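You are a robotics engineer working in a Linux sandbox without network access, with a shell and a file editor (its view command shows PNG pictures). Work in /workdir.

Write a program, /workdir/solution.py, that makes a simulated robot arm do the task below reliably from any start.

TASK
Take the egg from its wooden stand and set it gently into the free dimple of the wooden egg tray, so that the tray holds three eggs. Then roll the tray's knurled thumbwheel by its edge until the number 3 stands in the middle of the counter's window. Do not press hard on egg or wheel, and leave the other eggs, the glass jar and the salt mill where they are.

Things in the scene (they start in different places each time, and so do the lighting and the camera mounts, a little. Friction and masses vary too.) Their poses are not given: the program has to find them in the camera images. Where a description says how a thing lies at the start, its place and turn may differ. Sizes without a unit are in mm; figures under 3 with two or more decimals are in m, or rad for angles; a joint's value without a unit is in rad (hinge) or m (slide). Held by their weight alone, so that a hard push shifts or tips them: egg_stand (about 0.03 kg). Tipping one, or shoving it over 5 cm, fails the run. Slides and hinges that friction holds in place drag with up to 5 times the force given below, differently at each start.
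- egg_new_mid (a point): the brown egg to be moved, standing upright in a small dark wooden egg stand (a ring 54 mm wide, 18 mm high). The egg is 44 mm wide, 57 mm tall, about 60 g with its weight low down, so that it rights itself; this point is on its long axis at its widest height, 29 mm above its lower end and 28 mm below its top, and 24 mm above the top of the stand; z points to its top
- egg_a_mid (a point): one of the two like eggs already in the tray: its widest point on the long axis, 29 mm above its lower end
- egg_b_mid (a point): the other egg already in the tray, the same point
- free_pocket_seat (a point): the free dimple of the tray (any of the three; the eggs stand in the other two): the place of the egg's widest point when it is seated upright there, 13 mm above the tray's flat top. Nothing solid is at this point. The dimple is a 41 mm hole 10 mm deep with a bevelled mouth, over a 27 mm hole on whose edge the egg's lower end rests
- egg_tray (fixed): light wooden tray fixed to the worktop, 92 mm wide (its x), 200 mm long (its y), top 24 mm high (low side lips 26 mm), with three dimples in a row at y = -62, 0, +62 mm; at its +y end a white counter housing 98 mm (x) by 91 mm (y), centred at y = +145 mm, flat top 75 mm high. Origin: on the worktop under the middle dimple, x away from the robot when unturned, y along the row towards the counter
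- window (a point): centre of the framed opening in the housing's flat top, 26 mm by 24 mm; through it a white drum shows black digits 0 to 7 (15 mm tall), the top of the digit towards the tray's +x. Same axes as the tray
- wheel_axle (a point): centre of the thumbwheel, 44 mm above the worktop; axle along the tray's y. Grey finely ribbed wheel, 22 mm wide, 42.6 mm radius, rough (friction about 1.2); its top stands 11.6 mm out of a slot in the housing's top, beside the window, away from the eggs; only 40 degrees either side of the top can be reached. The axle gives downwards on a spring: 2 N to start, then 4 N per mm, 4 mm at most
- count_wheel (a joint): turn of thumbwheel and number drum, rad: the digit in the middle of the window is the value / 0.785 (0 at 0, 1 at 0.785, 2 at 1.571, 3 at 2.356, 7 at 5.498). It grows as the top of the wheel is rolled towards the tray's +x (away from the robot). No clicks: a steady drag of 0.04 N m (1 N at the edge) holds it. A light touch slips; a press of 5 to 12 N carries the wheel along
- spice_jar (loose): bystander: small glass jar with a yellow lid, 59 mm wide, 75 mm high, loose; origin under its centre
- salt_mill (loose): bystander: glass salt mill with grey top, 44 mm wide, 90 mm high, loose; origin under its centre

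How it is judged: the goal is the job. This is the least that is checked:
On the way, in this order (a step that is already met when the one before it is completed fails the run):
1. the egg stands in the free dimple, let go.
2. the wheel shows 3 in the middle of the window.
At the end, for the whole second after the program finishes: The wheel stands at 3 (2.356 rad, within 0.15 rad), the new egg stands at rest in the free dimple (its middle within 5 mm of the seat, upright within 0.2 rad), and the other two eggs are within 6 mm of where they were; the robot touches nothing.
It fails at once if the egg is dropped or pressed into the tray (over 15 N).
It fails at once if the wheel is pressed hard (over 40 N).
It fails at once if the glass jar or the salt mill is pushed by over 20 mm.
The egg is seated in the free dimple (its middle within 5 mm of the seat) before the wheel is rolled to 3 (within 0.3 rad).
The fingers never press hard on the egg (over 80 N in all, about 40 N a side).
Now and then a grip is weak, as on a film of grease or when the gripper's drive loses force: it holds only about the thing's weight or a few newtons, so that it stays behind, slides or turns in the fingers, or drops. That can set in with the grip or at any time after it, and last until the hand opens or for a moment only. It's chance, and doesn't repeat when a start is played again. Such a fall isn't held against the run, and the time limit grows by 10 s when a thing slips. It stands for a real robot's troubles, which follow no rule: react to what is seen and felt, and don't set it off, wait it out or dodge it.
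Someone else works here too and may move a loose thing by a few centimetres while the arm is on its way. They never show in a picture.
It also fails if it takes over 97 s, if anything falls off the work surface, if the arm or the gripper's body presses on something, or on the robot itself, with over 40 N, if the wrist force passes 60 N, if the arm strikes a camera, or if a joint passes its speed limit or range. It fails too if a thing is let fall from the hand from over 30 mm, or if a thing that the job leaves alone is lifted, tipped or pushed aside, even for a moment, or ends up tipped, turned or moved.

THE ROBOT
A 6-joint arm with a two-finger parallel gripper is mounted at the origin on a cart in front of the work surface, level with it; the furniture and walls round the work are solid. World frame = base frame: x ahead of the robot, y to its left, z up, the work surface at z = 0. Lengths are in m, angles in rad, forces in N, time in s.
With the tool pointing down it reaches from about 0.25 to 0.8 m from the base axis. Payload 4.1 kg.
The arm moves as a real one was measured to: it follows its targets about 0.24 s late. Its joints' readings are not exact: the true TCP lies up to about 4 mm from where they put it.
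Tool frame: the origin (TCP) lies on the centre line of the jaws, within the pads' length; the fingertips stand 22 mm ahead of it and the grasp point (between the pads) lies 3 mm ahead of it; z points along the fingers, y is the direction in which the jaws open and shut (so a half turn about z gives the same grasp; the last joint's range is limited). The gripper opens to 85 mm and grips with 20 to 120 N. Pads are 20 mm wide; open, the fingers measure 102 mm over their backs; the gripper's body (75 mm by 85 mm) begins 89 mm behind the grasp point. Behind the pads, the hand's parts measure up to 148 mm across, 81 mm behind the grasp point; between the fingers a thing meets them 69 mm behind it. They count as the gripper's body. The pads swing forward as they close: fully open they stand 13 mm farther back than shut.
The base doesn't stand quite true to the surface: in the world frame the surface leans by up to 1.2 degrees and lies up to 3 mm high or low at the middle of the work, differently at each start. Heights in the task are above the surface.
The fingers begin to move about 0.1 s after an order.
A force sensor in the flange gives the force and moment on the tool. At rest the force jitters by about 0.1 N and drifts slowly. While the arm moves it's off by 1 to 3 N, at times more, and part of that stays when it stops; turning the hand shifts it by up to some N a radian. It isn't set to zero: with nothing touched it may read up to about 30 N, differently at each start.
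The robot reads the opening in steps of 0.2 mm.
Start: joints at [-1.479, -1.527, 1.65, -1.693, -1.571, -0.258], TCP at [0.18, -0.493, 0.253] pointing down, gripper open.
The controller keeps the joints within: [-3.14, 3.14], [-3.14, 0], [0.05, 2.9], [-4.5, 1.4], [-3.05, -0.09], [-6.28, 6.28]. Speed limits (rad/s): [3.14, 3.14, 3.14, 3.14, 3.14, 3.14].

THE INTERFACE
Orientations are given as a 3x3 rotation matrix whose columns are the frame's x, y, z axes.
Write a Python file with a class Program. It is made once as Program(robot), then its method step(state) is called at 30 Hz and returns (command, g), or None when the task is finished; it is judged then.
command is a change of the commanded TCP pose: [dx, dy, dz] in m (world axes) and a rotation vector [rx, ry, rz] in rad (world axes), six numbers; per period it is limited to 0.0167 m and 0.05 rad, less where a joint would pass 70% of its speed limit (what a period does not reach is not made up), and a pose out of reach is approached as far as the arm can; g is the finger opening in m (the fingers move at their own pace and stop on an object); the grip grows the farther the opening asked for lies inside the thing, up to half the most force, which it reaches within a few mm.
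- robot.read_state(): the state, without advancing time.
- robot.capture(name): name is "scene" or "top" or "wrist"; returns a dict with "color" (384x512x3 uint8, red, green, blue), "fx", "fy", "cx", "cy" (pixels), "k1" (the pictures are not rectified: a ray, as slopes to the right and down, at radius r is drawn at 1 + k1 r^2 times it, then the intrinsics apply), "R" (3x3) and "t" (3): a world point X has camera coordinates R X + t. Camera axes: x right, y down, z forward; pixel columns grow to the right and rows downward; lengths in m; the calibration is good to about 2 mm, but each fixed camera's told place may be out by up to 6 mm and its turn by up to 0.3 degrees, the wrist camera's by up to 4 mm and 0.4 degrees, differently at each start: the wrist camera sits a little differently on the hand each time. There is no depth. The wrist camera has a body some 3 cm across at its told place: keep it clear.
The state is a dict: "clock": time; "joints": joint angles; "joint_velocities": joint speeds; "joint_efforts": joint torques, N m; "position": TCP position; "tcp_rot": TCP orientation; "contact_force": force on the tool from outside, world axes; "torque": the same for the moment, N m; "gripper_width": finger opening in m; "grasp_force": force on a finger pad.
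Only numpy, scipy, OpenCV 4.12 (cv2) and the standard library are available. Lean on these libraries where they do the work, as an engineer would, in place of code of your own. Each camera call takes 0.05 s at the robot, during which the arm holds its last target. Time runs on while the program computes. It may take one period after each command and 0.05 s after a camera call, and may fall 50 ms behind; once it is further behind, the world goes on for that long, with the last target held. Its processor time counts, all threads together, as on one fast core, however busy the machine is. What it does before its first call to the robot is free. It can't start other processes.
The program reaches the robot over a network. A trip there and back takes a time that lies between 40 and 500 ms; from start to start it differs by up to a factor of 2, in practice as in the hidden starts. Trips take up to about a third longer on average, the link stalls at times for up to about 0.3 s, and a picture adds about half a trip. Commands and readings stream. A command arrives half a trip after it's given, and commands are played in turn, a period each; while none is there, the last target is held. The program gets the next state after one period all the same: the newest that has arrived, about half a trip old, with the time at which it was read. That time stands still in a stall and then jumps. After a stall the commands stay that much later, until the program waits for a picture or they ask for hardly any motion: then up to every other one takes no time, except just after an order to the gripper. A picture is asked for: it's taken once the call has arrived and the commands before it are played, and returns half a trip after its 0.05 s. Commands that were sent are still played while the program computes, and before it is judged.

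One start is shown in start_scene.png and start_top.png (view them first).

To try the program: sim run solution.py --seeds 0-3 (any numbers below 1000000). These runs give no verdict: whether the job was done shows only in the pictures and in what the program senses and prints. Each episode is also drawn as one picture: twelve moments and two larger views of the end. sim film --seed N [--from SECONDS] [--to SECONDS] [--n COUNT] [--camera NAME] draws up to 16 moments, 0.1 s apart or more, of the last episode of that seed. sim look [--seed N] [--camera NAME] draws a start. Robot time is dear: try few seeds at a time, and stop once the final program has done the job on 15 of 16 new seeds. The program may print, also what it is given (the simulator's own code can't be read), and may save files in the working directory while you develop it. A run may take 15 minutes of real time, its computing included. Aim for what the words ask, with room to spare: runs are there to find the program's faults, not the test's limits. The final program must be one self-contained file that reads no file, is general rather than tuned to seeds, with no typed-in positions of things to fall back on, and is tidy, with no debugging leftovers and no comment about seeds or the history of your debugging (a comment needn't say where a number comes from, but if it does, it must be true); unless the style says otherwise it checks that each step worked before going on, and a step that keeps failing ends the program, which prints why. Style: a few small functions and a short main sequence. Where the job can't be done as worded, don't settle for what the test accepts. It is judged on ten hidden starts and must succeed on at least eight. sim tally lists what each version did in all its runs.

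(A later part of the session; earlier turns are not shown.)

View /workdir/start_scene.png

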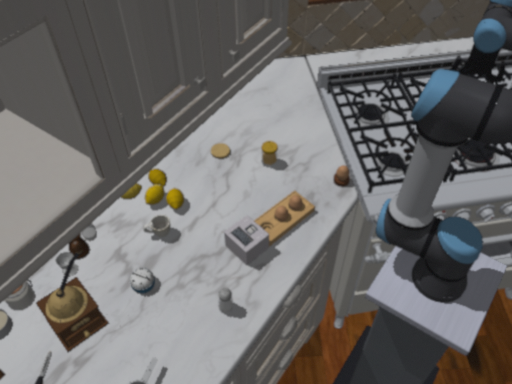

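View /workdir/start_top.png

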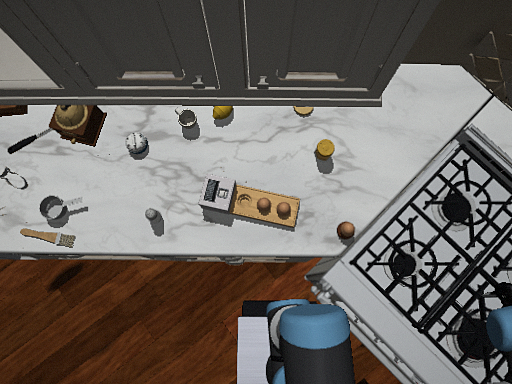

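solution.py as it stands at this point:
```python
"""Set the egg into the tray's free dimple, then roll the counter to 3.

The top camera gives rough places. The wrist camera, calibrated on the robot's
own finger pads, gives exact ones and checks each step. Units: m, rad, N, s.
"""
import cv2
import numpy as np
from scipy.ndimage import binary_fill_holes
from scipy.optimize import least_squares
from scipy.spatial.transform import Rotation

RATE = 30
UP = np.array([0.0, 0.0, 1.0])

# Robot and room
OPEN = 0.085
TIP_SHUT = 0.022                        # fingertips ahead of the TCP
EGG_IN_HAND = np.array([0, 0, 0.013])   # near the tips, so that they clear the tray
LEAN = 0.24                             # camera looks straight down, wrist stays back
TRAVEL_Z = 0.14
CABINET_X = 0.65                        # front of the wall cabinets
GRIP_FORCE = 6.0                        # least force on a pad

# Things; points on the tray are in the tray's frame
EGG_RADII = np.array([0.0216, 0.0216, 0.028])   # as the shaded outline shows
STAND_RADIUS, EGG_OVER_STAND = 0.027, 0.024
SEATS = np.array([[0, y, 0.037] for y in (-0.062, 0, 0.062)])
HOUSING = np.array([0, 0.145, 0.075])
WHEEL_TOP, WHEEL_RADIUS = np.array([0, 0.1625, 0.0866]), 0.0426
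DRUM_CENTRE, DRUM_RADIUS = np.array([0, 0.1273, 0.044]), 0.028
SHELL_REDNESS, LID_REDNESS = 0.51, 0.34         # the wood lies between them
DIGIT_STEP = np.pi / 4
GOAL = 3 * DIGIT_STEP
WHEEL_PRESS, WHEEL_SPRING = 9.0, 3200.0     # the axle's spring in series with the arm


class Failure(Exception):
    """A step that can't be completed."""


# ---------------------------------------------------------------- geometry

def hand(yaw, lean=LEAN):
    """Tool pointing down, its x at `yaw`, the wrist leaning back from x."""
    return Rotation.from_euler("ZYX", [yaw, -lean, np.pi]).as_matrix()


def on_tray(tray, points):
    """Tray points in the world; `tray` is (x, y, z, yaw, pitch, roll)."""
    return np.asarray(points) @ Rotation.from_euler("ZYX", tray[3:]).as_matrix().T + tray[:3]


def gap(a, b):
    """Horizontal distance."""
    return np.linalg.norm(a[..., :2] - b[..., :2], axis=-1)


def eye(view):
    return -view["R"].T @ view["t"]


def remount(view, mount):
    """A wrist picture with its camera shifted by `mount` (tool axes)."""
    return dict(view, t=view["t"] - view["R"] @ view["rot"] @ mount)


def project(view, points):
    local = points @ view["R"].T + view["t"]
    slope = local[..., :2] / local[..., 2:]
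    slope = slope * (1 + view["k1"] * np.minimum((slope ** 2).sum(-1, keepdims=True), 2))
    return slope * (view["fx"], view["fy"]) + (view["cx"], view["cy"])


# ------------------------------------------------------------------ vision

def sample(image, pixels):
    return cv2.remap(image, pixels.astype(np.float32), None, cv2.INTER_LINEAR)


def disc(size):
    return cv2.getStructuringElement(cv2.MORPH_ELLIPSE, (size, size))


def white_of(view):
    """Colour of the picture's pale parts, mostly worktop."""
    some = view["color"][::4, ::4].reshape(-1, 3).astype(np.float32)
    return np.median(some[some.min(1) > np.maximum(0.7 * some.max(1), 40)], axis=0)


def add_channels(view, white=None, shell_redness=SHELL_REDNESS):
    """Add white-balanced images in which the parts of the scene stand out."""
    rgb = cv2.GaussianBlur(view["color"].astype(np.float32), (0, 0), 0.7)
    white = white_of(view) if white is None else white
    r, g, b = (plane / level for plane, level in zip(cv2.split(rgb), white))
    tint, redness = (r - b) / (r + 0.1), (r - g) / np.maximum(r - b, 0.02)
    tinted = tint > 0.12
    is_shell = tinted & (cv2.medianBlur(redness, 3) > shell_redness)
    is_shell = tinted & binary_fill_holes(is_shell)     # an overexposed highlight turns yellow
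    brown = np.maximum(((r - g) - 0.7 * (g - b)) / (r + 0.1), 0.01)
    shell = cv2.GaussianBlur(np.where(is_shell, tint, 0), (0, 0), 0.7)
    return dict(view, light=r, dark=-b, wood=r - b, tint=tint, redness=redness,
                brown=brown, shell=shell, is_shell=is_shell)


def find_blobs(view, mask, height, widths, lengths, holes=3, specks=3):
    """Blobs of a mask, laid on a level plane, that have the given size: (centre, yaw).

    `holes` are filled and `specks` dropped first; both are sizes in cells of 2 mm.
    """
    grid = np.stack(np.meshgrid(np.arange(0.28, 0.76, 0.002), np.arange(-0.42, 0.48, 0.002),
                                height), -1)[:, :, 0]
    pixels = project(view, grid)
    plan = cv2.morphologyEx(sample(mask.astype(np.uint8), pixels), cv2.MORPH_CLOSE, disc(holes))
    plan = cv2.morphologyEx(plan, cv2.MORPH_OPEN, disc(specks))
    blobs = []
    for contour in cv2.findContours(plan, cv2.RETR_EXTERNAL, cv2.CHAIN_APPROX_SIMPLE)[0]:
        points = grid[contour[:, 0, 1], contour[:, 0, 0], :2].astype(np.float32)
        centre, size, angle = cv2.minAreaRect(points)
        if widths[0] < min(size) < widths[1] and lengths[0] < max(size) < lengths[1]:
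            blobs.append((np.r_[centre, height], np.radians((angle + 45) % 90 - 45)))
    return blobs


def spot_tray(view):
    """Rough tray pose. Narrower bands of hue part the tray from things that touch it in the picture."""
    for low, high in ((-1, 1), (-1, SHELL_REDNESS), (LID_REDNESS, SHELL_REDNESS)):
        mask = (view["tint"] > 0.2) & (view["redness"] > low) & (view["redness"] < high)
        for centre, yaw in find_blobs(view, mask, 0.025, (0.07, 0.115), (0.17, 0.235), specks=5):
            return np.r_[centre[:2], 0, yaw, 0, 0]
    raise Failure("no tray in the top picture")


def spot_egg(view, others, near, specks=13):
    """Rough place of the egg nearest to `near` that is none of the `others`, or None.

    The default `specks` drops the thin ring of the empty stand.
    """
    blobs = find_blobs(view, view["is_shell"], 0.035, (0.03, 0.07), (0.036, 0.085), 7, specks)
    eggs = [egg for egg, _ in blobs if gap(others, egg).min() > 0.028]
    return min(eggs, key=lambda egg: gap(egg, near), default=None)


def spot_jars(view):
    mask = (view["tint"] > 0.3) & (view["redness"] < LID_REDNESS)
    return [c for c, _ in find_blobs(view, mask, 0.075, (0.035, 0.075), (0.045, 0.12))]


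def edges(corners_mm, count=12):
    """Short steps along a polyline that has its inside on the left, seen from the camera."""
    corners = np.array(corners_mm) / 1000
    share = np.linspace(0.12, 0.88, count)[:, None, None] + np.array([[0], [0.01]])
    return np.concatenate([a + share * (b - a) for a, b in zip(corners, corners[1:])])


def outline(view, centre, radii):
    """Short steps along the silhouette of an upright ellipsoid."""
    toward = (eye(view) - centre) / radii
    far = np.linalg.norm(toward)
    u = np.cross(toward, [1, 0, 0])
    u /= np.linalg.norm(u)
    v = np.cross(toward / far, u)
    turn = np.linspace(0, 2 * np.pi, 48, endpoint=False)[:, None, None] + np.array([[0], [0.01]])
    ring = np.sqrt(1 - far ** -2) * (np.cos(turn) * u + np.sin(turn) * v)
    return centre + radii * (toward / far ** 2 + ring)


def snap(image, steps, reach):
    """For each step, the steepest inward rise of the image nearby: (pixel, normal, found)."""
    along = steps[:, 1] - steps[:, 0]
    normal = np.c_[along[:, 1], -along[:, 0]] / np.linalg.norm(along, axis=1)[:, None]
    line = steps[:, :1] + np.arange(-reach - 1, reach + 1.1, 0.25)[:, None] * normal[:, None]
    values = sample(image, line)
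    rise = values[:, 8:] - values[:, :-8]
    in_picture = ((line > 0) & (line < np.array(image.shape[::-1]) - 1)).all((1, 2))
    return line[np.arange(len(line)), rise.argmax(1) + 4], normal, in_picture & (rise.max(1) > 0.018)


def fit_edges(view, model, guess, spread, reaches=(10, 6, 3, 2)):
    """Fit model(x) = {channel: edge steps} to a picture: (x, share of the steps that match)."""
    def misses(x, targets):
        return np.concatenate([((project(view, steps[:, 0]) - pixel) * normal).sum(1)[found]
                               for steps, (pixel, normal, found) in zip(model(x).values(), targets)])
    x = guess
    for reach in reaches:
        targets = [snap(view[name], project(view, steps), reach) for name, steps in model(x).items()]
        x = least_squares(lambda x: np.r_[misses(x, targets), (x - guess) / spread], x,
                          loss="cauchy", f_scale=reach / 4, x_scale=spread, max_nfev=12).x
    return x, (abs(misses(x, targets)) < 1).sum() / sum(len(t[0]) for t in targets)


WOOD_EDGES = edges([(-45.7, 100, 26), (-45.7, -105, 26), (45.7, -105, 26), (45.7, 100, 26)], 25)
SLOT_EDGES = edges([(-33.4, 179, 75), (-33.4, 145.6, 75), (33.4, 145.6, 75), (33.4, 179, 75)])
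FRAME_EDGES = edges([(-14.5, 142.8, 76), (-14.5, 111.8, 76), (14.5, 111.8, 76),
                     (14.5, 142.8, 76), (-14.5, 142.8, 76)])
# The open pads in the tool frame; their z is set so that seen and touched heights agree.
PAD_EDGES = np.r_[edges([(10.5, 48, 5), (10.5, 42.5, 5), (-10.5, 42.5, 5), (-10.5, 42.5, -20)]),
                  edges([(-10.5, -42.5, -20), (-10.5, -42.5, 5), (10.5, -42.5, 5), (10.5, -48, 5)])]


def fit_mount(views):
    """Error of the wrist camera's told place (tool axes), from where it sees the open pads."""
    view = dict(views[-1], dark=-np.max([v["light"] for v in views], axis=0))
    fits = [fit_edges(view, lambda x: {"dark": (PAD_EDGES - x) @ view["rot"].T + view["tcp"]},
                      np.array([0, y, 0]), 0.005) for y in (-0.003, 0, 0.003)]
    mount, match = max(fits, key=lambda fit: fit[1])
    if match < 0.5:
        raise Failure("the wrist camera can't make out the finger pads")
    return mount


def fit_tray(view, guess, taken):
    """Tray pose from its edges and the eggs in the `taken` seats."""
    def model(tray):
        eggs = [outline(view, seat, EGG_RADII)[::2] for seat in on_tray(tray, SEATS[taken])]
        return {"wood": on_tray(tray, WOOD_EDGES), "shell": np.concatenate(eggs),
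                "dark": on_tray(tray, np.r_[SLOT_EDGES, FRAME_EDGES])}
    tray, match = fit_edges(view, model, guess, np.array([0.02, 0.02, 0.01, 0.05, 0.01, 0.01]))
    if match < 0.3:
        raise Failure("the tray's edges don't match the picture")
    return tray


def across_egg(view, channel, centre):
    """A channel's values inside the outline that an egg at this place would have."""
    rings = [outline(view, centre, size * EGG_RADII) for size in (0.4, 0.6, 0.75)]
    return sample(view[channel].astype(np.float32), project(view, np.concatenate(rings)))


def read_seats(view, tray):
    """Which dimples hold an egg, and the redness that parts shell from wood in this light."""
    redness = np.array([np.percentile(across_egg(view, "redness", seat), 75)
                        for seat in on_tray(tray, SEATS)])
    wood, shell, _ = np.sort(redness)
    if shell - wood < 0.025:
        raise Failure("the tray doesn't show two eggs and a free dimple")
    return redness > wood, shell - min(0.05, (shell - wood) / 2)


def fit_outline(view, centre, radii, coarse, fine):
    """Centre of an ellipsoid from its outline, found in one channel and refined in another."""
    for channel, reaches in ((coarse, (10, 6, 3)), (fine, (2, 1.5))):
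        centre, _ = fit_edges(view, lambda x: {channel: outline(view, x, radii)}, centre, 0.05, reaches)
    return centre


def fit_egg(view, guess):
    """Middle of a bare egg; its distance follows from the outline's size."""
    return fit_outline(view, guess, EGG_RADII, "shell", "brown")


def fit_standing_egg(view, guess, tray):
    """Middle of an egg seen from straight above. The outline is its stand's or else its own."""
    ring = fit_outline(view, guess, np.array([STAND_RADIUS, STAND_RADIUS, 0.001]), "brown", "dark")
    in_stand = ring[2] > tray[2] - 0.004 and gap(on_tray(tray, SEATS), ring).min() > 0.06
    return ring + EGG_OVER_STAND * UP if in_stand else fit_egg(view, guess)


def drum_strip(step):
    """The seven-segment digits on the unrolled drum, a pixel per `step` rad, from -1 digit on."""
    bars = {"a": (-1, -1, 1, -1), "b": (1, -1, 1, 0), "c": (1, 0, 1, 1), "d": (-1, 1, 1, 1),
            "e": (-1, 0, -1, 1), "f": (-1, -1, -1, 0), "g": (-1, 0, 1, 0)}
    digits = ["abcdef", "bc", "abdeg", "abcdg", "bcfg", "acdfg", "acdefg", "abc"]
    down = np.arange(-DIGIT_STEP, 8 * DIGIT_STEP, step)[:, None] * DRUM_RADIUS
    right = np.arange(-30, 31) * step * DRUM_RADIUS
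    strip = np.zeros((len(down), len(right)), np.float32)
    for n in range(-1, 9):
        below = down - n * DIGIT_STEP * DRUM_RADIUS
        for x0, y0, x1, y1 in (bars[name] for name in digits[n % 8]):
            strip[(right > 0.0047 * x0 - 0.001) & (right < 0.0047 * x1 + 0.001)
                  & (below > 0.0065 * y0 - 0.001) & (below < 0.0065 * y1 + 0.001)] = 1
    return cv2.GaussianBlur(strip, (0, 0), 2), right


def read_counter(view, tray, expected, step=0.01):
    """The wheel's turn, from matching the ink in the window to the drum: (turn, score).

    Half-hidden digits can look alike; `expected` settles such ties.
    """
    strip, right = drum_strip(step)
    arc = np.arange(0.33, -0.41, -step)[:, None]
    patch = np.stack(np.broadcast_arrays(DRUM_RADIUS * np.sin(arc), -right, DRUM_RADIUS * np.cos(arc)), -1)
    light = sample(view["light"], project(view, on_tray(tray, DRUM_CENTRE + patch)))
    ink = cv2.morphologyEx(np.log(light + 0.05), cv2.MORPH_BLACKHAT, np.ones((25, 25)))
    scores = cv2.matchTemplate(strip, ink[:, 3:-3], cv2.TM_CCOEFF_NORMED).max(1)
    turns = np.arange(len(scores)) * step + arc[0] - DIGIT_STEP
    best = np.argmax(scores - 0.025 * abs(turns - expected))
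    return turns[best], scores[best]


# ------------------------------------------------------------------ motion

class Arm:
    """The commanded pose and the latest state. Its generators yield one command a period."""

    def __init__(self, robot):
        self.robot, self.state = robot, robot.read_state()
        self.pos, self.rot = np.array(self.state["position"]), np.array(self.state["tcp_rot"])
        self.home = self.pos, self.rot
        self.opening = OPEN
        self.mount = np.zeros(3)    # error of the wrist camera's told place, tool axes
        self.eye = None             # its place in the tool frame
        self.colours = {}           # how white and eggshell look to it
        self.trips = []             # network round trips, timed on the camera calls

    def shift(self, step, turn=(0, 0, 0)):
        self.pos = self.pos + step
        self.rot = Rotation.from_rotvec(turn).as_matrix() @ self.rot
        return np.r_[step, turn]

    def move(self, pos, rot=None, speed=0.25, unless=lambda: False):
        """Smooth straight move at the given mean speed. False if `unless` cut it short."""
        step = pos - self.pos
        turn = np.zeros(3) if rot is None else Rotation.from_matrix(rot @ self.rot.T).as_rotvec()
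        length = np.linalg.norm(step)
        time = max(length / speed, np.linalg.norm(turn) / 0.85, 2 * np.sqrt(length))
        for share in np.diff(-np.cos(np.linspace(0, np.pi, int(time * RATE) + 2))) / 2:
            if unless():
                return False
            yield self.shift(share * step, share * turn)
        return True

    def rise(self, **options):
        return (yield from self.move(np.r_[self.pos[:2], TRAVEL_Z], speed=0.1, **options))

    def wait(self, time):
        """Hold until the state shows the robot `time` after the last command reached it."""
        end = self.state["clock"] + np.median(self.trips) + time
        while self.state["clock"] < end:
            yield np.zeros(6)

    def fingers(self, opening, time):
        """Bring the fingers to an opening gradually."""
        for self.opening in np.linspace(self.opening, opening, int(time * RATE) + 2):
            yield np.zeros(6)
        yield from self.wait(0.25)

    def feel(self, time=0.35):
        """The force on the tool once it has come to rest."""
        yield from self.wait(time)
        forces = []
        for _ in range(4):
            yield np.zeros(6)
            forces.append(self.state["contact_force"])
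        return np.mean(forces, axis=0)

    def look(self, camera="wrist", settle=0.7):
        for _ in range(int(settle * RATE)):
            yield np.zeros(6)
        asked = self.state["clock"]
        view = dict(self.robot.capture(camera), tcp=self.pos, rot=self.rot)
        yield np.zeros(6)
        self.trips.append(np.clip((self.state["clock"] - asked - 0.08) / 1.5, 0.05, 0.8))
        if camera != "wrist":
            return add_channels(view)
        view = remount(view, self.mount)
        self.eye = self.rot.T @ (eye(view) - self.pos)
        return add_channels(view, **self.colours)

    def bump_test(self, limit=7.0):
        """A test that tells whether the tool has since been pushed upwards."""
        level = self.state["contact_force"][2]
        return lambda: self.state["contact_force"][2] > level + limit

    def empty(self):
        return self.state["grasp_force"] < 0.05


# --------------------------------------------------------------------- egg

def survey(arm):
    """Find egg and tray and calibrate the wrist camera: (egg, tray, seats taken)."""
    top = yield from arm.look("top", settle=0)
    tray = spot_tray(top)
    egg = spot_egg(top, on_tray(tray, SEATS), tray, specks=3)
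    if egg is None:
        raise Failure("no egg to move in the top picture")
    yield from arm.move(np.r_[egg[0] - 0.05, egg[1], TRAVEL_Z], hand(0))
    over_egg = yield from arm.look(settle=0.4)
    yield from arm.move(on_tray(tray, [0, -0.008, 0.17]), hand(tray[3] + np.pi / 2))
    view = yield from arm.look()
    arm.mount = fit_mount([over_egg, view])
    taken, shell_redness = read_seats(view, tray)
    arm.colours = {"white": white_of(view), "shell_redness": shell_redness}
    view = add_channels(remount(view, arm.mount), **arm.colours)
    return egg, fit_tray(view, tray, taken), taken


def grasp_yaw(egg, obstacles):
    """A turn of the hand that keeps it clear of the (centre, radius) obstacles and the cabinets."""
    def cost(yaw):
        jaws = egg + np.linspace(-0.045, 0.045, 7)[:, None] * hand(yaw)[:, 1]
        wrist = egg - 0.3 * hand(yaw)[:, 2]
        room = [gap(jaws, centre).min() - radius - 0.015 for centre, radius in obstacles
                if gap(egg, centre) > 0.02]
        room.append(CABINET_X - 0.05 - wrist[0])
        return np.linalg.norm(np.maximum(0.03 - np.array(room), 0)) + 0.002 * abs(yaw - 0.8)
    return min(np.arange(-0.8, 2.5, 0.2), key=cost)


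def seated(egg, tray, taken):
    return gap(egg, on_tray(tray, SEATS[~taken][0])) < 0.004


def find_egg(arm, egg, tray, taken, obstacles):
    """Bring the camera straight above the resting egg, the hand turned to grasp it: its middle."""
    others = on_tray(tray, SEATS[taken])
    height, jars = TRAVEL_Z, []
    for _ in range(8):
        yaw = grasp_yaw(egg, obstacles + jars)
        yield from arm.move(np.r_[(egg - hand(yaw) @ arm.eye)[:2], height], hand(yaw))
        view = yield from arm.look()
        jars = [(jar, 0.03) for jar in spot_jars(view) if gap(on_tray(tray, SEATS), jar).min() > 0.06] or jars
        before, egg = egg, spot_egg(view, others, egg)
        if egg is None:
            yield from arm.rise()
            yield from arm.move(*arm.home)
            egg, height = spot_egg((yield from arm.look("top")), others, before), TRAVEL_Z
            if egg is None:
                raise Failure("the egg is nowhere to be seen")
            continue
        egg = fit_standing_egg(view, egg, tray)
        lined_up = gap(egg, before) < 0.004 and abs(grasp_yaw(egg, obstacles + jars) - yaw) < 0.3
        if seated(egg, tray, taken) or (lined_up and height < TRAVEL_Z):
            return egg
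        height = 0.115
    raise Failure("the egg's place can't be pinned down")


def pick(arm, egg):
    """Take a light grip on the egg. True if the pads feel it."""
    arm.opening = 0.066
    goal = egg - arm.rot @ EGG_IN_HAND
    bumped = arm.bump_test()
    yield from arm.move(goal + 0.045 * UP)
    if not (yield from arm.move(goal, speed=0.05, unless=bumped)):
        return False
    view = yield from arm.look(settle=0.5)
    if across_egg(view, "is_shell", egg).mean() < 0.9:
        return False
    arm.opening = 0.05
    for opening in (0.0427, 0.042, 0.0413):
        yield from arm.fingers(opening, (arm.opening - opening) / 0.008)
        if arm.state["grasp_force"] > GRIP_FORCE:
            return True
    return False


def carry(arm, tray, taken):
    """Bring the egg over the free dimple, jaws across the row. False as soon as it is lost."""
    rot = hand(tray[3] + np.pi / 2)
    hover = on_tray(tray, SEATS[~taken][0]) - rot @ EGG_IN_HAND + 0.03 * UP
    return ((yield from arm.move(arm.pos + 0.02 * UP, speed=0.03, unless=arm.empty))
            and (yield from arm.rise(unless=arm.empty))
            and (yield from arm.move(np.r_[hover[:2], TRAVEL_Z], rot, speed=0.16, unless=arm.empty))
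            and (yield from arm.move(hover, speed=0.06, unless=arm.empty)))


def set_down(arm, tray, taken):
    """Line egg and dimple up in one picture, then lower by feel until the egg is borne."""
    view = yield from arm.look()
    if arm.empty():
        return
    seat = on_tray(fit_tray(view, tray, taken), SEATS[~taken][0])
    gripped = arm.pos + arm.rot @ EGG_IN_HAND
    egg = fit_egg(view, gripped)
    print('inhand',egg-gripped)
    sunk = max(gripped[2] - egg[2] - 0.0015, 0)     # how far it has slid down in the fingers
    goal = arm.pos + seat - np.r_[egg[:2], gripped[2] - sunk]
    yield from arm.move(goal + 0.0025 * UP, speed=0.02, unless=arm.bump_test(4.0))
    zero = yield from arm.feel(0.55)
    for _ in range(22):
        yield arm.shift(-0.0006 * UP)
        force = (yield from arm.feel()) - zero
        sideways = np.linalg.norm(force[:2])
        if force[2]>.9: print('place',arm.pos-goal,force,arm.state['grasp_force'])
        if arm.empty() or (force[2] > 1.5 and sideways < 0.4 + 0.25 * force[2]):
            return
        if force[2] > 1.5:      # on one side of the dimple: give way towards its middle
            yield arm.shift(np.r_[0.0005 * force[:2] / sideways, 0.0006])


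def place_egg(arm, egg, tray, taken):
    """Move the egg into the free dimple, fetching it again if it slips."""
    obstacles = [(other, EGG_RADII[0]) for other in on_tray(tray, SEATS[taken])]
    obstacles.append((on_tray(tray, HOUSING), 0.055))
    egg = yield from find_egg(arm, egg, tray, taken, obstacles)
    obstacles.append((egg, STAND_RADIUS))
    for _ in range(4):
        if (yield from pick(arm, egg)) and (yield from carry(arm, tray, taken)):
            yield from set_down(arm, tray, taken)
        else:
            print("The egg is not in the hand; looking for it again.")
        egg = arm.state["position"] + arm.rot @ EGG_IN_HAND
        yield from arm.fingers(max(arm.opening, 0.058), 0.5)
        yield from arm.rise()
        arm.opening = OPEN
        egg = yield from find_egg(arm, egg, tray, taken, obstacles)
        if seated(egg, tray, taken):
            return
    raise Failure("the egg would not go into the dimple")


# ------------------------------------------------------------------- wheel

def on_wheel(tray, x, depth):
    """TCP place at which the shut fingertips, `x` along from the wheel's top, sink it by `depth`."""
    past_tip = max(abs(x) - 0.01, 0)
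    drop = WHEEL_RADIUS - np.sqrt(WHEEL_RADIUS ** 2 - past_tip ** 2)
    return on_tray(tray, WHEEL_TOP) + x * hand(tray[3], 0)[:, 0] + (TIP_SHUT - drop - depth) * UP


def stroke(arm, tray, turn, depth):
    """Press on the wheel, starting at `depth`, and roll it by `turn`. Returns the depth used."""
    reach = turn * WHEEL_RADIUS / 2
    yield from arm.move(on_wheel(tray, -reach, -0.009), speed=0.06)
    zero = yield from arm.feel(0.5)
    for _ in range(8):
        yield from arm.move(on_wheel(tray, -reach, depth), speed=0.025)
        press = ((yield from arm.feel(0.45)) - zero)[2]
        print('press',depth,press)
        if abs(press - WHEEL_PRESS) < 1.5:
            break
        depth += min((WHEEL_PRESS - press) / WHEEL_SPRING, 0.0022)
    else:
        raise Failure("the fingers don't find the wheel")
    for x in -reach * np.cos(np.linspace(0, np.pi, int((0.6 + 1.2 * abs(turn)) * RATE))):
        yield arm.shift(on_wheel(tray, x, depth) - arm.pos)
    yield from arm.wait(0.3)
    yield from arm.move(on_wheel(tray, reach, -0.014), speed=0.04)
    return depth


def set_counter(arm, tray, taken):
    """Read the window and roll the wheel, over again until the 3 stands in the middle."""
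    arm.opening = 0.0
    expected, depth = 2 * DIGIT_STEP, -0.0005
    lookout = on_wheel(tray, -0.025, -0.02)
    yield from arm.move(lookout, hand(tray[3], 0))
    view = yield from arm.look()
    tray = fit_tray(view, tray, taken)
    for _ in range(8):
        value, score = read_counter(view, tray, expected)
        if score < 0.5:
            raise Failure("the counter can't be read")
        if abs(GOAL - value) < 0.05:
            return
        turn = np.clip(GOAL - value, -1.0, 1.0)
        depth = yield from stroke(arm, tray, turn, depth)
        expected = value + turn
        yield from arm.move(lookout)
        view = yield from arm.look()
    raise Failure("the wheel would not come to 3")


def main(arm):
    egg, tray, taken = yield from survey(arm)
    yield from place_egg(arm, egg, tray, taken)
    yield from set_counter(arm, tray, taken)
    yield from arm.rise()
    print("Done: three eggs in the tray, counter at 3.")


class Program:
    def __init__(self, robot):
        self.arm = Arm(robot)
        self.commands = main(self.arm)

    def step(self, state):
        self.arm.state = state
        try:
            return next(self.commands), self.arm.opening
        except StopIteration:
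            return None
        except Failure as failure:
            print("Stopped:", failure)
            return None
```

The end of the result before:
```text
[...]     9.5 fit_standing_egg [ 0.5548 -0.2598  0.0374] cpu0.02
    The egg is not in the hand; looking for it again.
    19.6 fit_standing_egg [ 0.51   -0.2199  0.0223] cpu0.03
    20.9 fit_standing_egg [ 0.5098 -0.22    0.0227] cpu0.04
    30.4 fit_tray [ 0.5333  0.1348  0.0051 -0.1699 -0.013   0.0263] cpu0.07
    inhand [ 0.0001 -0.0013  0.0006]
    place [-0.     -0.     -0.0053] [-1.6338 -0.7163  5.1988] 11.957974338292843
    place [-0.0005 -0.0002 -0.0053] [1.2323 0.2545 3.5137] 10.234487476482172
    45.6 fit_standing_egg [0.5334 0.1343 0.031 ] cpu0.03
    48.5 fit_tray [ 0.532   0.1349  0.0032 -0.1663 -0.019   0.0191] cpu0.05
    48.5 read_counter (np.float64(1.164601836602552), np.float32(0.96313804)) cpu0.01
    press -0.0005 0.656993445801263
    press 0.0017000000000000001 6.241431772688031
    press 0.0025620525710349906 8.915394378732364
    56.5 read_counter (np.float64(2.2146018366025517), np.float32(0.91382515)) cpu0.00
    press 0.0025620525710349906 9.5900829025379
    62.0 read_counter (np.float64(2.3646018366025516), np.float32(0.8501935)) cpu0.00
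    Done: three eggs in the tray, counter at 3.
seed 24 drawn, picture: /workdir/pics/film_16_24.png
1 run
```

```bash
cd /workdir; python3 - <<'E'
import re
s=open('solution.py').read()
def rep(a,b):
    global s
    assert a in s,a
    s=s.replace(a,b)
s=re.sub(r".*print\('(inhand|place|press)'.*\n","",s)
rep('''    def empty(self):
        return self.state["grasp_force"] < 0.05
''','''    def empty(self):
        """Whether the pads have felt nothing for more than a moment."""
        return self.unloaded > 8
''')
rep('''    def shift(self''','''    def update(self, state):
        if state["clock"] > self.state["clock"]:
            self.unloaded = self.unloaded + 1 if state["grasp_force"] < 0.05 else 0
        self.state = state

    def shift(self''')
rep('        self.trips = []','        self.unloaded = 0           # readings in a row with no force on the pads\n        self.trips = []')
rep('self.arm.state = state','self.arm.update(state)')
a=s.index('    def bump_test');b=s.index('    def empty')
s=s[:a]+s[b:]
rep('''    def wait(self''','''    def lower(self, pos, speed, limit):
        """Move down; back off and return False if the tool meets an upward force over `limit`."""
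        bump = self.state["contact_force"][2] + limit
        if (yield from self.move(pos, speed=speed, unless=lambda: self.state["contact_force"][2] > bump)):
            return True
        back = self.state["position"][2] + 0.004 - self.pos[2]
        for _ in range(4):
            yield self.shift(back / 4 * UP)
        return False

    def wait(self''')
rep('''    bumped = arm.bump_test()
''','')
rep('arm.move(goal, speed=0.05, unless=bumped)','arm.lower(goal, speed=0.04, limit=8)')
rep('arm.move(goal + 0.0025 * UP, speed=0.02, unless=arm.bump_test(4.0))','arm.lower(goal + 0.0025 * UP, speed=0.02, limit=5)')
rep('    for _ in range(22):\n','    for _ in range(int((arm.pos - goal)[2] / 0.0006) + 20):\n')
rep('''0.0005 * force[:2] / sideways, 0.0006])
''','''0.0005 * force[:2] / sideways, 0.0006])
    if force[2] < 0.8:
        raise Failure("the egg meets no dimple")
''')
rep('''    ring = fit_outline(view, guess, np.array''','''    if over_tray(guess, tray):
        return np.r_[fit_egg(view, guess)[:2], tray[2] + EGG_ON_TRAY]
    ring = fit_outline(view, guess, np.array''')
rep(''' - 0.004 and gap(on_tray(tray, SEATS), ring).min() > 0.06''',''' - 0.004    # a bare egg's outline puts the ring under the worktop''')
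rep('if gap(on_tray(tray, SEATS), jar).min() > 0.06]','if not over_tray(jar, tray)]')
rep('def eye(view):\n','''def over_tray(point, tray):
    return gap(on_tray(tray, SEATS), point).min() < 0.06


def eye(view):
''')
rep('SEATS = np','EGG_ON_TRAY = 0.053                     # middle of an egg that stands on the flat top\nSEATS = np')
open('solution.py','w').write(s)
E
python3 - <<'E'
import pickle,glob,numpy as np
for f in glob.glob('d/r_*'):
    L,P=pickle.load(open(f,'rb'));fz=np.array([l[0]['contact_force'][2] for l in L]);o=[]
    for k,p in enumerate(P):
        i=min(p[4],len(L)-1)
        if L[i][0]['grasp_force']>3 and p[2][2]<.1: o.append(('place',round(np.ptp(fz[i:i+45]),1)))
        if abs(L[i][3]-.066)<1e-4: o.append(('pick',round(np.ptp(fz[i-45:i-14]),1)))
    print(o)
E
cat solution.py
```

```text
[('pick', np.float64(2.8)), ('place', np.float64(1.3))]
[('pick', np.float64(1.8)), ('place', np.float64(1.1))]
[('pick', np.float64(1.2)), ('pick', np.float64(1.8)), ('place', np.float64(1.1))]
[]
[('pick', np.float64(2.5)), ('place', np.float64(1.2))]
[('pick', np.float64(2.5)), ('place', np.float64(1.1))]
[('pick', np.float64(2.1)), ('place', np.float64(1.1))]
[]
[('pick', np.float64(1.5)), ('place', np.float64(1.1))]
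[('pick', np.float64(1.7)), ('place', np.float64(1.4))]
[('pick', np.float64(2.1)), ('place', np.float64(1.1))]
[('pick', np.float64(1.7)), ('pick', np.float64(2.1)), ('place', np.float64(0.9))]
"""Set the egg into the tray's free dimple, then roll the counter to 3.

The top camera gives rough places. The wrist camera, calibrated on the robot's
own finger pads, gives exact ones and checks each step. Units: m, rad, N, s.
"""
import cv2
import numpy as np
from scipy.ndimage import binary_fill_holes
from scipy.optimize import least_squares
from scipy.spatial.transform import Rotation

RATE = 30
UP = np.array([0.0, 0.0, 1.0])

# Robot and room
OPEN = 0.085
TIP_SHUT = 0.022                        # fingertips ahead of the TCP
EGG_IN_HAND = np.array([0, 0, 0.013])   # near the tips, so that they clear the tray
LEAN = 0.24                             # camera looks straight down, wrist stays back
TRAVEL_Z = 0.14
CABINET_X = 0.65                        # front of the wall cabinets
GRIP_FORCE = 6.0                        # least force on a pad

# Things; points on the tray are in the tray's frame
EGG_RADII = np.array([0.0216, 0.0216, 0.028])   # as the shaded outline shows
STAND_RADIUS, EGG_OVER_STAND = 0.027, 0.024
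EGG_ON_TRAY = 0.053                     # middle of an egg that stands on the flat top
SEATS = np.array([[0, y, 0.037] for y in (-0.062, 0, 0.062)])
HOUSING = np.array([0, 0.145, 0.075])
WHEEL_TOP, WHEEL_RADIUS = np.array([0, 0.1625, 0.0866]), 0.0426
DRUM_CENTRE, DRUM_RADIUS = np.array([0, 0.1273, 0.044]), 0.028
SHELL_REDNESS, LID_REDNESS = 0.51, 0.34         # the wood lies between them
DIGIT_STEP = np.pi / 4
GOAL = 3 * DIGIT_STEP
WHEEL_PRESS, WHEEL_SPRING = 9.0, 3200.0     # the axle's spring in series with the arm


class Failure(Exception):
    """A step that can't be completed."""


# ---------------------------------------------------------------- geometry

def hand(yaw, lean=LEAN):
    """Tool pointing down, its x at `yaw`, the wrist leaning back from x."""
    return Rotation.from_euler("ZYX", [yaw, -lean, np.pi]).as_matrix()


def on_tray(tray, points):
    """Tray points in the world; `tray` is (x, y, z, yaw, pitch, roll)."""
    return np.asarray(points) @ Rotation.from_euler("ZYX", tray[3:]).as_matrix().T + tray[:3]


def gap(a, b):
    """Horizontal distance."""
    return np.linalg.norm(a[..., :2] - b[..., :2], axis=-1)


def over_tray(point, tray):
    return gap(on_tray(tray, SEATS), point).min() < 0.06


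def eye(view):
    return -view["R"].T @ view["t"]


def remount(view, mount):
    """A wrist picture with its camera shifted by `mount` (tool axes)."""
    return dict(view, t=view["t"] - view["R"] @ view["rot"] @ mount)


def project(view, points):
    local = points @ view["R"].T + view["t"]
    slope = local[..., :2] / local[..., 2:]
    slope = slope * (1 + view["k1"] * np.minimum((slope ** 2).sum(-1, keepdims=True), 2))
    return slope * (view["fx"], view["fy"]) + (view["cx"], view["cy"])


# ------------------------------------------------------------------ vision

def sample(image, pixels):
    return cv2.remap(image, pixels.astype(np.float32), None, cv2.INTER_LINEAR)


def disc(size):
    return cv2.getStructuringElement(cv2.MORPH_ELLIPSE, (size, size))


def white_of(view):
    """Colour of the picture's pale parts, mostly worktop."""
    some = view["color"][::4, ::4].reshape(-1, 3).astype(np.float32)
    return np.median(some[some.min(1) > np.maximum(0.7 * some.max(1), 40)], axis=0)


def add_channels(view, white=None, shell_redness=SHELL_REDNESS):
    """Add white-balanced images in which the parts of the scene stand out."""
    rgb = cv2.GaussianBlur(view["color"].astype(np.float32), (0, 0), 0.7)
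    white = white_of(view) if white is None else white
    r, g, b = (plane / level for plane, level in zip(cv2.split(rgb), white))
    tint, redness = (r - b) / (r + 0.1), (r - g) / np.maximum(r - b, 0.02)
    tinted = tint > 0.12
    is_shell = tinted & (cv2.medianBlur(redness, 3) > shell_redness)
    is_shell = tinted & binary_fill_holes(is_shell)     # an overexposed highlight turns yellow
    brown = np.maximum(((r - g) - 0.7 * (g - b)) / (r + 0.1), 0.01)
    shell = cv2.GaussianBlur(np.where(is_shell, tint, 0), (0, 0), 0.7)
    return dict(view, light=r, dark=-b, wood=r - b, tint=tint, redness=redness,
                brown=brown, shell=shell, is_shell=is_shell)


def find_blobs(view, mask, height, widths, lengths, holes=3, specks=3):
    """Blobs of a mask, laid on a level plane, that have the given size: (centre, yaw).

    `holes` are filled and `specks` dropped first; both are sizes in cells of 2 mm.
    """
    grid = np.stack(np.meshgrid(np.arange(0.28, 0.76, 0.002), np.arange(-0.42, 0.48, 0.002),
                                height), -1)[:, :, 0]
    pixels = project(view, grid)
    plan = cv2.morphologyEx(sample(mask.astype(np.uint8), pixels), cv2.MORPH_CLOSE, disc(holes))
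    plan = cv2.morphologyEx(plan, cv2.MORPH_OPEN, disc(specks))
    blobs = []
    for contour in cv2.findContours(plan, cv2.RETR_EXTERNAL, cv2.CHAIN_APPROX_SIMPLE)[0]:
        points = grid[contour[:, 0, 1], contour[:, 0, 0], :2].astype(np.float32)
        centre, size, angle = cv2.minAreaRect(points)
        if widths[0] < min(size) < widths[1] and lengths[0] < max(size) < lengths[1]:
            blobs.append((np.r_[centre, height], np.radians((angle + 45) % 90 - 45)))
    return blobs


def spot_tray(view):
    """Rough tray pose. Narrower bands of hue part the tray from things that touch it in the picture."""
    for low, high in ((-1, 1), (-1, SHELL_REDNESS), (LID_REDNESS, SHELL_REDNESS)):
        mask = (view["tint"] > 0.2) & (view["redness"] > low) & (view["redness"] < high)
        for centre, yaw in find_blobs(view, mask, 0.025, (0.07, 0.115), (0.17, 0.235), specks=5):
            return np.r_[centre[:2], 0, yaw, 0, 0]
    raise Failure("no tray in the top picture")


def spot_egg(view, others, near, specks=13):
    """Rough place of the egg nearest to `near` that is none of the `others`, or None.

    The default `specks` drops the thin ring of the empty stand.
    """
    blobs = find_blobs(view, view["is_shell"], 0.035, (0.03, 0.07), (0.036, 0.085), 7, specks)
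    eggs = [egg for egg, _ in blobs if gap(others, egg).min() > 0.028]
    return min(eggs, key=lambda egg: gap(egg, near), default=None)


def spot_jars(view):
    mask = (view["tint"] > 0.3) & (view["redness"] < LID_REDNESS)
    return [c for c, _ in find_blobs(view, mask, 0.075, (0.035, 0.075), (0.045, 0.12))]


def edges(corners_mm, count=12):
    """Short steps along a polyline that has its inside on the left, seen from the camera."""
    corners = np.array(corners_mm) / 1000
    share = np.linspace(0.12, 0.88, count)[:, None, None] + np.array([[0], [0.01]])
    return np.concatenate([a + share * (b - a) for a, b in zip(corners, corners[1:])])


def outline(view, centre, radii):
    """Short steps along the silhouette of an upright ellipsoid."""
    toward = (eye(view) - centre) / radii
    far = np.linalg.norm(toward)
    u = np.cross(toward, [1, 0, 0])
    u /= np.linalg.norm(u)
    v = np.cross(toward / far, u)
    turn = np.linspace(0, 2 * np.pi, 48, endpoint=False)[:, None, None] + np.array([[0], [0.01]])
    ring = np.sqrt(1 - far ** -2) * (np.cos(turn) * u + np.sin(turn) * v)
    return centre + radii * (toward / far ** 2 + ring)


def snap(image, steps, reach):
    """For each step, the steepest inward rise of the image nearby: (pixel, normal, found)."""
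    along = steps[:, 1] - steps[:, 0]
    normal = np.c_[along[:, 1], -along[:, 0]] / np.linalg.norm(along, axis=1)[:, None]
    line = steps[:, :1] + np.arange(-reach - 1, reach + 1.1, 0.25)[:, None] * normal[:, None]
    values = sample(image, line)
    rise = values[:, 8:] - values[:, :-8]
    in_picture = ((line > 0) & (line < np.array(image.shape[::-1]) - 1)).all((1, 2))
    return line[np.arange(len(line)), rise.argmax(1) + 4], normal, in_picture & (rise.max(1) > 0.018)


def fit_edges(view, model, guess, spread, reaches=(10, 6, 3, 2)):
    """Fit model(x) = {channel: edge steps} to a picture: (x, share of the steps that match)."""
    def misses(x, targets):
        return np.concatenate([((project(view, steps[:, 0]) - pixel) * normal).sum(1)[found]
                               for steps, (pixel, normal, found) in zip(model(x).values(), targets)])
    x = guess
    for reach in reaches:
        targets = [snap(view[name], project(view, steps), reach) for name, steps in model(x).items()]
        x = least_squares(lambda x: np.r_[misses(x, targets), (x - guess) / spread], x,
                          loss="cauchy", f_scale=reach / 4, x_scale=spread, max_nfev=12).x
    return x, (abs(misses(x, targets)) < 1).sum() / sum(len(t[0]) for t in targets)


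WOOD_EDGES = edges([(-45.7, 100, 26), (-45.7, -105, 26), (45.7, -105, 26), (45.7, 100, 26)], 25)
SLOT_EDGES = edges([(-33.4, 179, 75), (-33.4, 145.6, 75), (33.4, 145.6, 75), (33.4, 179, 75)])
FRAME_EDGES = edges([(-14.5, 142.8, 76), (-14.5, 111.8, 76), (14.5, 111.8, 76),
                     (14.5, 142.8, 76), (-14.5, 142.8, 76)])
# The open pads in the tool frame; their z is set so that seen and touched heights agree.
PAD_EDGES = np.r_[edges([(10.5, 48, 5), (10.5, 42.5, 5), (-10.5, 42.5, 5), (-10.5, 42.5, -20)]),
                  edges([(-10.5, -42.5, -20), (-10.5, -42.5, 5), (10.5, -42.5, 5), (10.5, -48, 5)])]


def fit_mount(views):
    """Error of the wrist camera's told place (tool axes), from where it sees the open pads."""
    view = dict(views[-1], dark=-np.max([v["light"] for v in views], axis=0))
    fits = [fit_edges(view, lambda x: {"dark": (PAD_EDGES - x) @ view["rot"].T + view["tcp"]},
                      np.array([0, y, 0]), 0.005) for y in (-0.003, 0, 0.003)]
    mount, match = max(fits, key=lambda fit: fit[1])
    if match < 0.5:
        raise Failure("the wrist camera can't make out the finger pads")
    return mount


def fit_tray(view, guess, taken):
    """Tray pose from its edges and the eggs in the `taken` seats."""
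    def model(tray):
        eggs = [outline(view, seat, EGG_RADII)[::2] for seat in on_tray(tray, SEATS[taken])]
        return {"wood": on_tray(tray, WOOD_EDGES), "shell": np.concatenate(eggs),
                "dark": on_tray(tray, np.r_[SLOT_EDGES, FRAME_EDGES])}
    tray, match = fit_edges(view, model, guess, np.array([0.02, 0.02, 0.01, 0.05, 0.01, 0.01]))
    if match < 0.3:
        raise Failure("the tray's edges don't match the picture")
    return tray


def across_egg(view, channel, centre):
    """A channel's values inside the outline that an egg at this place would have."""
    rings = [outline(view, centre, size * EGG_RADII) for size in (0.4, 0.6, 0.75)]
    return sample(view[channel].astype(np.float32), project(view, np.concatenate(rings)))


def read_seats(view, tray):
    """Which dimples hold an egg, and the redness that parts shell from wood in this light."""
    redness = np.array([np.percentile(across_egg(view, "redness", seat), 75)
                        for seat in on_tray(tray, SEATS)])
    wood, shell, _ = np.sort(redness)
    if shell - wood < 0.025:
        raise Failure("the tray doesn't show two eggs and a free dimple")
    return redness > wood, shell - min(0.05, (shell - wood) / 2)


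def fit_outline(view, centre, radii, coarse, fine):
    """Centre of an ellipsoid from its outline, found in one channel and refined in another."""
    for channel, reaches in ((coarse, (10, 6, 3)), (fine, (2, 1.5))):
        centre, _ = fit_edges(view, lambda x: {channel: outline(view, x, radii)}, centre, 0.05, reaches)
    return centre


def fit_egg(view, guess):
    """Middle of a bare egg; its distance follows from the outline's size."""
    return fit_outline(view, guess, EGG_RADII, "shell", "brown")


def fit_standing_egg(view, guess, tray):
    """Middle of an egg seen from straight above. The outline is its stand's or else its own."""
    if over_tray(guess, tray):
        return np.r_[fit_egg(view, guess)[:2], tray[2] + EGG_ON_TRAY]
    ring = fit_outline(view, guess, np.array([STAND_RADIUS, STAND_RADIUS, 0.001]), "brown", "dark")
    in_stand = ring[2] > tray[2] - 0.004    # a bare egg's outline puts the ring under the worktop
    return ring + EGG_OVER_STAND * UP if in_stand else fit_egg(view, guess)


def drum_strip(step):
    """The seven-segment digits on the unrolled drum, a pixel per `step` rad, from -1 digit on."""
    bars = {"a": (-1, -1, 1, -1), "b": (1, -1, 1, 0), "c": (1, 0, 1, 1), "d": (-1, 1, 1, 1),
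            "e": (-1, 0, -1, 1), "f": (-1, -1, -1, 0), "g": (-1, 0, 1, 0)}
    digits = ["abcdef", "bc", "abdeg", "abcdg", "bcfg", "acdfg", "acdefg", "abc"]
    down = np.arange(-DIGIT_STEP, 8 * DIGIT_STEP, step)[:, None] * DRUM_RADIUS
    right = np.arange(-30, 31) * step * DRUM_RADIUS
    strip = np.zeros((len(down), len(right)), np.float32)
    for n in range(-1, 9):
        below = down - n * DIGIT_STEP * DRUM_RADIUS
        for x0, y0, x1, y1 in (bars[name] for name in digits[n % 8]):
            strip[(right > 0.0047 * x0 - 0.001) & (right < 0.0047 * x1 + 0.001)
                  & (below > 0.0065 * y0 - 0.001) & (below < 0.0065 * y1 + 0.001)] = 1
    return cv2.GaussianBlur(strip, (0, 0), 2), right


def read_counter(view, tray, expected, step=0.01):
    """The wheel's turn, from matching the ink in the window to the drum: (turn, score).

    Half-hidden digits can look alike; `expected` settles such ties.
    """
    strip, right = drum_strip(step)
    arc = np.arange(0.33, -0.41, -step)[:, None]
    patch = np.stack(np.broadcast_arrays(DRUM_RADIUS * np.sin(arc), -right, DRUM_RADIUS * np.cos(arc)), -1)
    light = sample(view["light"], project(view, on_tray(tray, DRUM_CENTRE + patch)))
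    ink = cv2.morphologyEx(np.log(light + 0.05), cv2.MORPH_BLACKHAT, np.ones((25, 25)))
    scores = cv2.matchTemplate(strip, ink[:, 3:-3], cv2.TM_CCOEFF_NORMED).max(1)
    turns = np.arange(len(scores)) * step + arc[0] - DIGIT_STEP
    best = np.argmax(scores - 0.025 * abs(turns - expected))
    return turns[best], scores[best]


# ------------------------------------------------------------------ motion

class Arm:
    """The commanded pose and the latest state. Its generators yield one command a period."""

    def __init__(self, robot):
        self.robot, self.state = robot, robot.read_state()
        self.pos, self.rot = np.array(self.state["position"]), np.array(self.state["tcp_rot"])
        self.home = self.pos, self.rot
        self.opening = OPEN
        self.mount = np.zeros(3)    # error of the wrist camera's told place, tool axes
        self.eye = None             # its place in the tool frame
        self.colours = {}           # how white and eggshell look to it
        self.unloaded = 0           # readings in a row with no force on the pads
        self.trips = []             # network round trips, timed on the camera calls

    def update(self, state):
        if state["clock"] > self.state["clock"]:
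            self.unloaded = self.unloaded + 1 if state["grasp_force"] < 0.05 else 0
        self.state = state

    def shift(self, step, turn=(0, 0, 0)):
        self.pos = self.pos + step
        self.rot = Rotation.from_rotvec(turn).as_matrix() @ self.rot
        return np.r_[step, turn]

    def move(self, pos, rot=None, speed=0.25, unless=lambda: False):
        """Smooth straight move at the given mean speed. False if `unless` cut it short."""
        step = pos - self.pos
        turn = np.zeros(3) if rot is None else Rotation.from_matrix(rot @ self.rot.T).as_rotvec()
        length = np.linalg.norm(step)
        time = max(length / speed, np.linalg.norm(turn) / 0.85, 2 * np.sqrt(length))
        for share in np.diff(-np.cos(np.linspace(0, np.pi, int(time * RATE) + 2))) / 2:
            if unless():
                return False
            yield self.shift(share * step, share * turn)
        return True

    def rise(self, **options):
        return (yield from self.move(np.r_[self.pos[:2], TRAVEL_Z], speed=0.1, **options))

    def lower(self, pos, speed, limit):
        """Move down; back off and return False if the tool meets an upward force over `limit`."""
        bump = self.state["contact_force"][2] + limit
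        if (yield from self.move(pos, speed=speed, unless=lambda: self.state["contact_force"][2] > bump)):
            return True
        back = self.state["position"][2] + 0.004 - self.pos[2]
        for _ in range(4):
            yield self.shift(back / 4 * UP)
        return False

    def wait(self, time):
        """Hold until the state shows the robot `time` after the last command reached it."""
        end = self.state["clock"] + np.median(self.trips) + time
        while self.state["clock"] < end:
            yield np.zeros(6)

    def fingers(self, opening, time):
        """Bring the fingers to an opening gradually."""
        for self.opening in np.linspace(self.opening, opening, int(time * RATE) + 2):
            yield np.zeros(6)
        yield from self.wait(0.25)

    def feel(self, time=0.35):
        """The force on the tool once it has come to rest."""
        yield from self.wait(time)
        forces = []
        for _ in range(4):
            yield np.zeros(6)
            forces.append(self.state["contact_force"])
        return np.mean(forces, axis=0)

    def look(self, camera="wrist", settle=0.7):
        for _ in range(int(settle * RATE)):
            yield np.zeros(6)
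        asked = self.state["clock"]
        view = dict(self.robot.capture(camera), tcp=self.pos, rot=self.rot)
        yield np.zeros(6)
        self.trips.append(np.clip((self.state["clock"] - asked - 0.08) / 1.5, 0.05, 0.8))
        if camera != "wrist":
            return add_channels(view)
        view = remount(view, self.mount)
        self.eye = self.rot.T @ (eye(view) - self.pos)
        return add_channels(view, **self.colours)

    def empty(self):
        """Whether the pads have felt nothing for more than a moment."""
        return self.unloaded > 8


# --------------------------------------------------------------------- egg

def survey(arm):
    """Find egg and tray and calibrate the wrist camera: (egg, tray, seats taken)."""
    top = yield from arm.look("top", settle=0)
    tray = spot_tray(top)
    egg = spot_egg(top, on_tray(tray, SEATS), tray, specks=3)
    if egg is None:
        raise Failure("no egg to move in the top picture")
    yield from arm.move(np.r_[egg[0] - 0.05, egg[1], TRAVEL_Z], hand(0))
    over_egg = yield from arm.look(settle=0.4)
    yield from arm.move(on_tray(tray, [0, -0.008, 0.17]), hand(tray[3] + np.pi / 2))
    view = yield from arm.look()
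    arm.mount = fit_mount([over_egg, view])
    taken, shell_redness = read_seats(view, tray)
    arm.colours = {"white": white_of(view), "shell_redness": shell_redness}
    view = add_channels(remount(view, arm.mount), **arm.colours)
    return egg, fit_tray(view, tray, taken), taken


def grasp_yaw(egg, obstacles):
    """A turn of the hand that keeps it clear of the (centre, radius) obstacles and the cabinets."""
    def cost(yaw):
        jaws = egg + np.linspace(-0.045, 0.045, 7)[:, None] * hand(yaw)[:, 1]
        wrist = egg - 0.3 * hand(yaw)[:, 2]
        room = [gap(jaws, centre).min() - radius - 0.015 for centre, radius in obstacles
                if gap(egg, centre) > 0.02]
        room.append(CABINET_X - 0.05 - wrist[0])
        return np.linalg.norm(np.maximum(0.03 - np.array(room), 0)) + 0.002 * abs(yaw - 0.8)
    return min(np.arange(-0.8, 2.5, 0.2), key=cost)


def seated(egg, tray, taken):
    return gap(egg, on_tray(tray, SEATS[~taken][0])) < 0.004


def find_egg(arm, egg, tray, taken, obstacles):
    """Bring the camera straight above the resting egg, the hand turned to grasp it: its middle."""
    others = on_tray(tray, SEATS[taken])
    height, jars = TRAVEL_Z, []
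    for _ in range(8):
        yaw = grasp_yaw(egg, obstacles + jars)
        yield from arm.move(np.r_[(egg - hand(yaw) @ arm.eye)[:2], height], hand(yaw))
        view = yield from arm.look()
        jars = [(jar, 0.03) for jar in spot_jars(view) if not over_tray(jar, tray)] or jars
        before, egg = egg, spot_egg(view, others, egg)
        if egg is None:
            yield from arm.rise()
            yield from arm.move(*arm.home)
            egg, height = spot_egg((yield from arm.look("top")), others, before), TRAVEL_Z
            if egg is None:
                raise Failure("the egg is nowhere to be seen")
            continue
        egg = fit_standing_egg(view, egg, tray)
        lined_up = gap(egg, before) < 0.004 and abs(grasp_yaw(egg, obstacles + jars) - yaw) < 0.3
        if seated(egg, tray, taken) or (lined_up and height < TRAVEL_Z):
            return egg
        height = 0.115
    raise Failure("the egg's place can't be pinned down")


def pick(arm, egg):
    """Take a light grip on the egg. True if the pads feel it."""
    arm.opening = 0.066
    goal = egg - arm.rot @ EGG_IN_HAND
    yield from arm.move(goal + 0.045 * UP)
    if not (yield from arm.lower(goal, speed=0.04, limit=8)):
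        return False
    view = yield from arm.look(settle=0.5)
    if across_egg(view, "is_shell", egg).mean() < 0.9:
        return False
    arm.opening = 0.05
    for opening in (0.0427, 0.042, 0.0413):
        yield from arm.fingers(opening, (arm.opening - opening) / 0.008)
        if arm.state["grasp_force"] > GRIP_FORCE:
            return True
    return False


def carry(arm, tray, taken):
    """Bring the egg over the free dimple, jaws across the row. False as soon as it is lost."""
    rot = hand(tray[3] + np.pi / 2)
    hover = on_tray(tray, SEATS[~taken][0]) - rot @ EGG_IN_HAND + 0.03 * UP
    return ((yield from arm.move(arm.pos + 0.02 * UP, speed=0.03, unless=arm.empty))
            and (yield from arm.rise(unless=arm.empty))
            and (yield from arm.move(np.r_[hover[:2], TRAVEL_Z], rot, speed=0.16, unless=arm.empty))
            and (yield from arm.move(hover, speed=0.06, unless=arm.empty)))


def set_down(arm, tray, taken):
    """Line egg and dimple up in one picture, then lower by feel until the egg is borne."""
    view = yield from arm.look()
    if arm.empty():
        return
    seat = on_tray(fit_tray(view, tray, taken), SEATS[~taken][0])
    gripped = arm.pos + arm.rot @ EGG_IN_HAND
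    egg = fit_egg(view, gripped)
    sunk = max(gripped[2] - egg[2] - 0.0015, 0)     # how far it has slid down in the fingers
    goal = arm.pos + seat - np.r_[egg[:2], gripped[2] - sunk]
    yield from arm.lower(goal + 0.0025 * UP, speed=0.02, limit=5)
    zero = yield from arm.feel(0.55)
    for _ in range(int((arm.pos - goal)[2] / 0.0006) + 20):
        yield arm.shift(-0.0006 * UP)
        force = (yield from arm.feel()) - zero
        sideways = np.linalg.norm(force[:2])
        if arm.empty() or (force[2] > 1.5 and sideways < 0.4 + 0.25 * force[2]):
            return
        if force[2] > 1.5:      # on one side of the dimple: give way towards its middle
            yield arm.shift(np.r_[0.0005 * force[:2] / sideways, 0.0006])
    if force[2] < 0.8:
        raise Failure("the egg meets no dimple")


def place_egg(arm, egg, tray, taken):
    """Move the egg into the free dimple, fetching it again if it slips."""
    obstacles = [(other, EGG_RADII[0]) for other in on_tray(tray, SEATS[taken])]
    obstacles.append((on_tray(tray, HOUSING), 0.055))
    egg = yield from find_egg(arm, egg, tray, taken, obstacles)
    obstacles.append((egg, STAND_RADIUS))
    for _ in range(4):
        if (yield from pick(arm, egg)) and (yield from carry(arm, tray, taken)):
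            yield from set_down(arm, tray, taken)
        else:
            print("The egg is not in the hand; looking for it again.")
        egg = arm.state["position"] + arm.rot @ EGG_IN_HAND
        yield from arm.fingers(max(arm.opening, 0.058), 0.5)
        yield from arm.rise()
        arm.opening = OPEN
        egg = yield from find_egg(arm, egg, tray, taken, obstacles)
        if seated(egg, tray, taken):
            return
    raise Failure("the egg would not go into the dimple")


# ------------------------------------------------------------------- wheel

def on_wheel(tray, x, depth):
    """TCP place at which the shut fingertips, `x` along from the wheel's top, sink it by `depth`."""
    past_tip = max(abs(x) - 0.01, 0)
    drop = WHEEL_RADIUS - np.sqrt(WHEEL_RADIUS ** 2 - past_tip ** 2)
    return on_tray(tray, WHEEL_TOP) + x * hand(tray[3], 0)[:, 0] + (TIP_SHUT - drop - depth) * UP


def stroke(arm, tray, turn, depth):
    """Press on the wheel, starting at `depth`, and roll it by `turn`. Returns the depth used."""
    reach = turn * WHEEL_RADIUS / 2
    yield from arm.move(on_wheel(tray, -reach, -0.009), speed=0.06)
    zero = yield from arm.feel(0.5)
    for _ in range(8):
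        yield from arm.move(on_wheel(tray, -reach, depth), speed=0.025)
        press = ((yield from arm.feel(0.45)) - zero)[2]
        if abs(press - WHEEL_PRESS) < 1.5:
            break
        depth += min((WHEEL_PRESS - press) / WHEEL_SPRING, 0.0022)
    else:
        raise Failure("the fingers don't find the wheel")
    for x in -reach * np.cos(np.linspace(0, np.pi, int((0.6 + 1.2 * abs(turn)) * RATE))):
        yield arm.shift(on_wheel(tray, x, depth) - arm.pos)
    yield from arm.wait(0.3)
    yield from arm.move(on_wheel(tray, reach, -0.014), speed=0.04)
    return depth


def set_counter(arm, tray, taken):
    """Read the window and roll the wheel, over again until the 3 stands in the middle."""
    arm.opening = 0.0
    expected, depth = 2 * DIGIT_STEP, -0.0005
    lookout = on_wheel(tray, -0.025, -0.02)
    yield from arm.move(lookout, hand(tray[3], 0))
    view = yield from arm.look()
    tray = fit_tray(view, tray, taken)
    for _ in range(8):
        value, score = read_counter(view, tray, expected)
        if score < 0.5:
            raise Failure("the counter can't be read")
        if abs(GOAL - value) < 0.05:
            return
        turn = np.clip(GOAL - value, -1.0, 1.0)
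        depth = yield from stroke(arm, tray, turn, depth)
        expected = value + turn
        yield from arm.move(lookout)
        view = yield from arm.look()
    raise Failure("the wheel would not come to 3")


def main(arm):
    egg, tray, taken = yield from survey(arm)
    yield from place_egg(arm, egg, tray, taken)
    yield from set_counter(arm, tray, taken)
    yield from arm.rise()
    print("Done: three eggs in the tray, counter at 3.")


class Program:
    def __init__(self, robot):
        self.arm = Arm(robot)
        self.commands = main(self.arm)

    def step(self, state):
        self.arm.update(state)
        try:
            return next(self.commands), self.arm.opening
        except StopIteration:
            return None
        except Failure as failure:
            print("Stopped:", failure)
            return None
```

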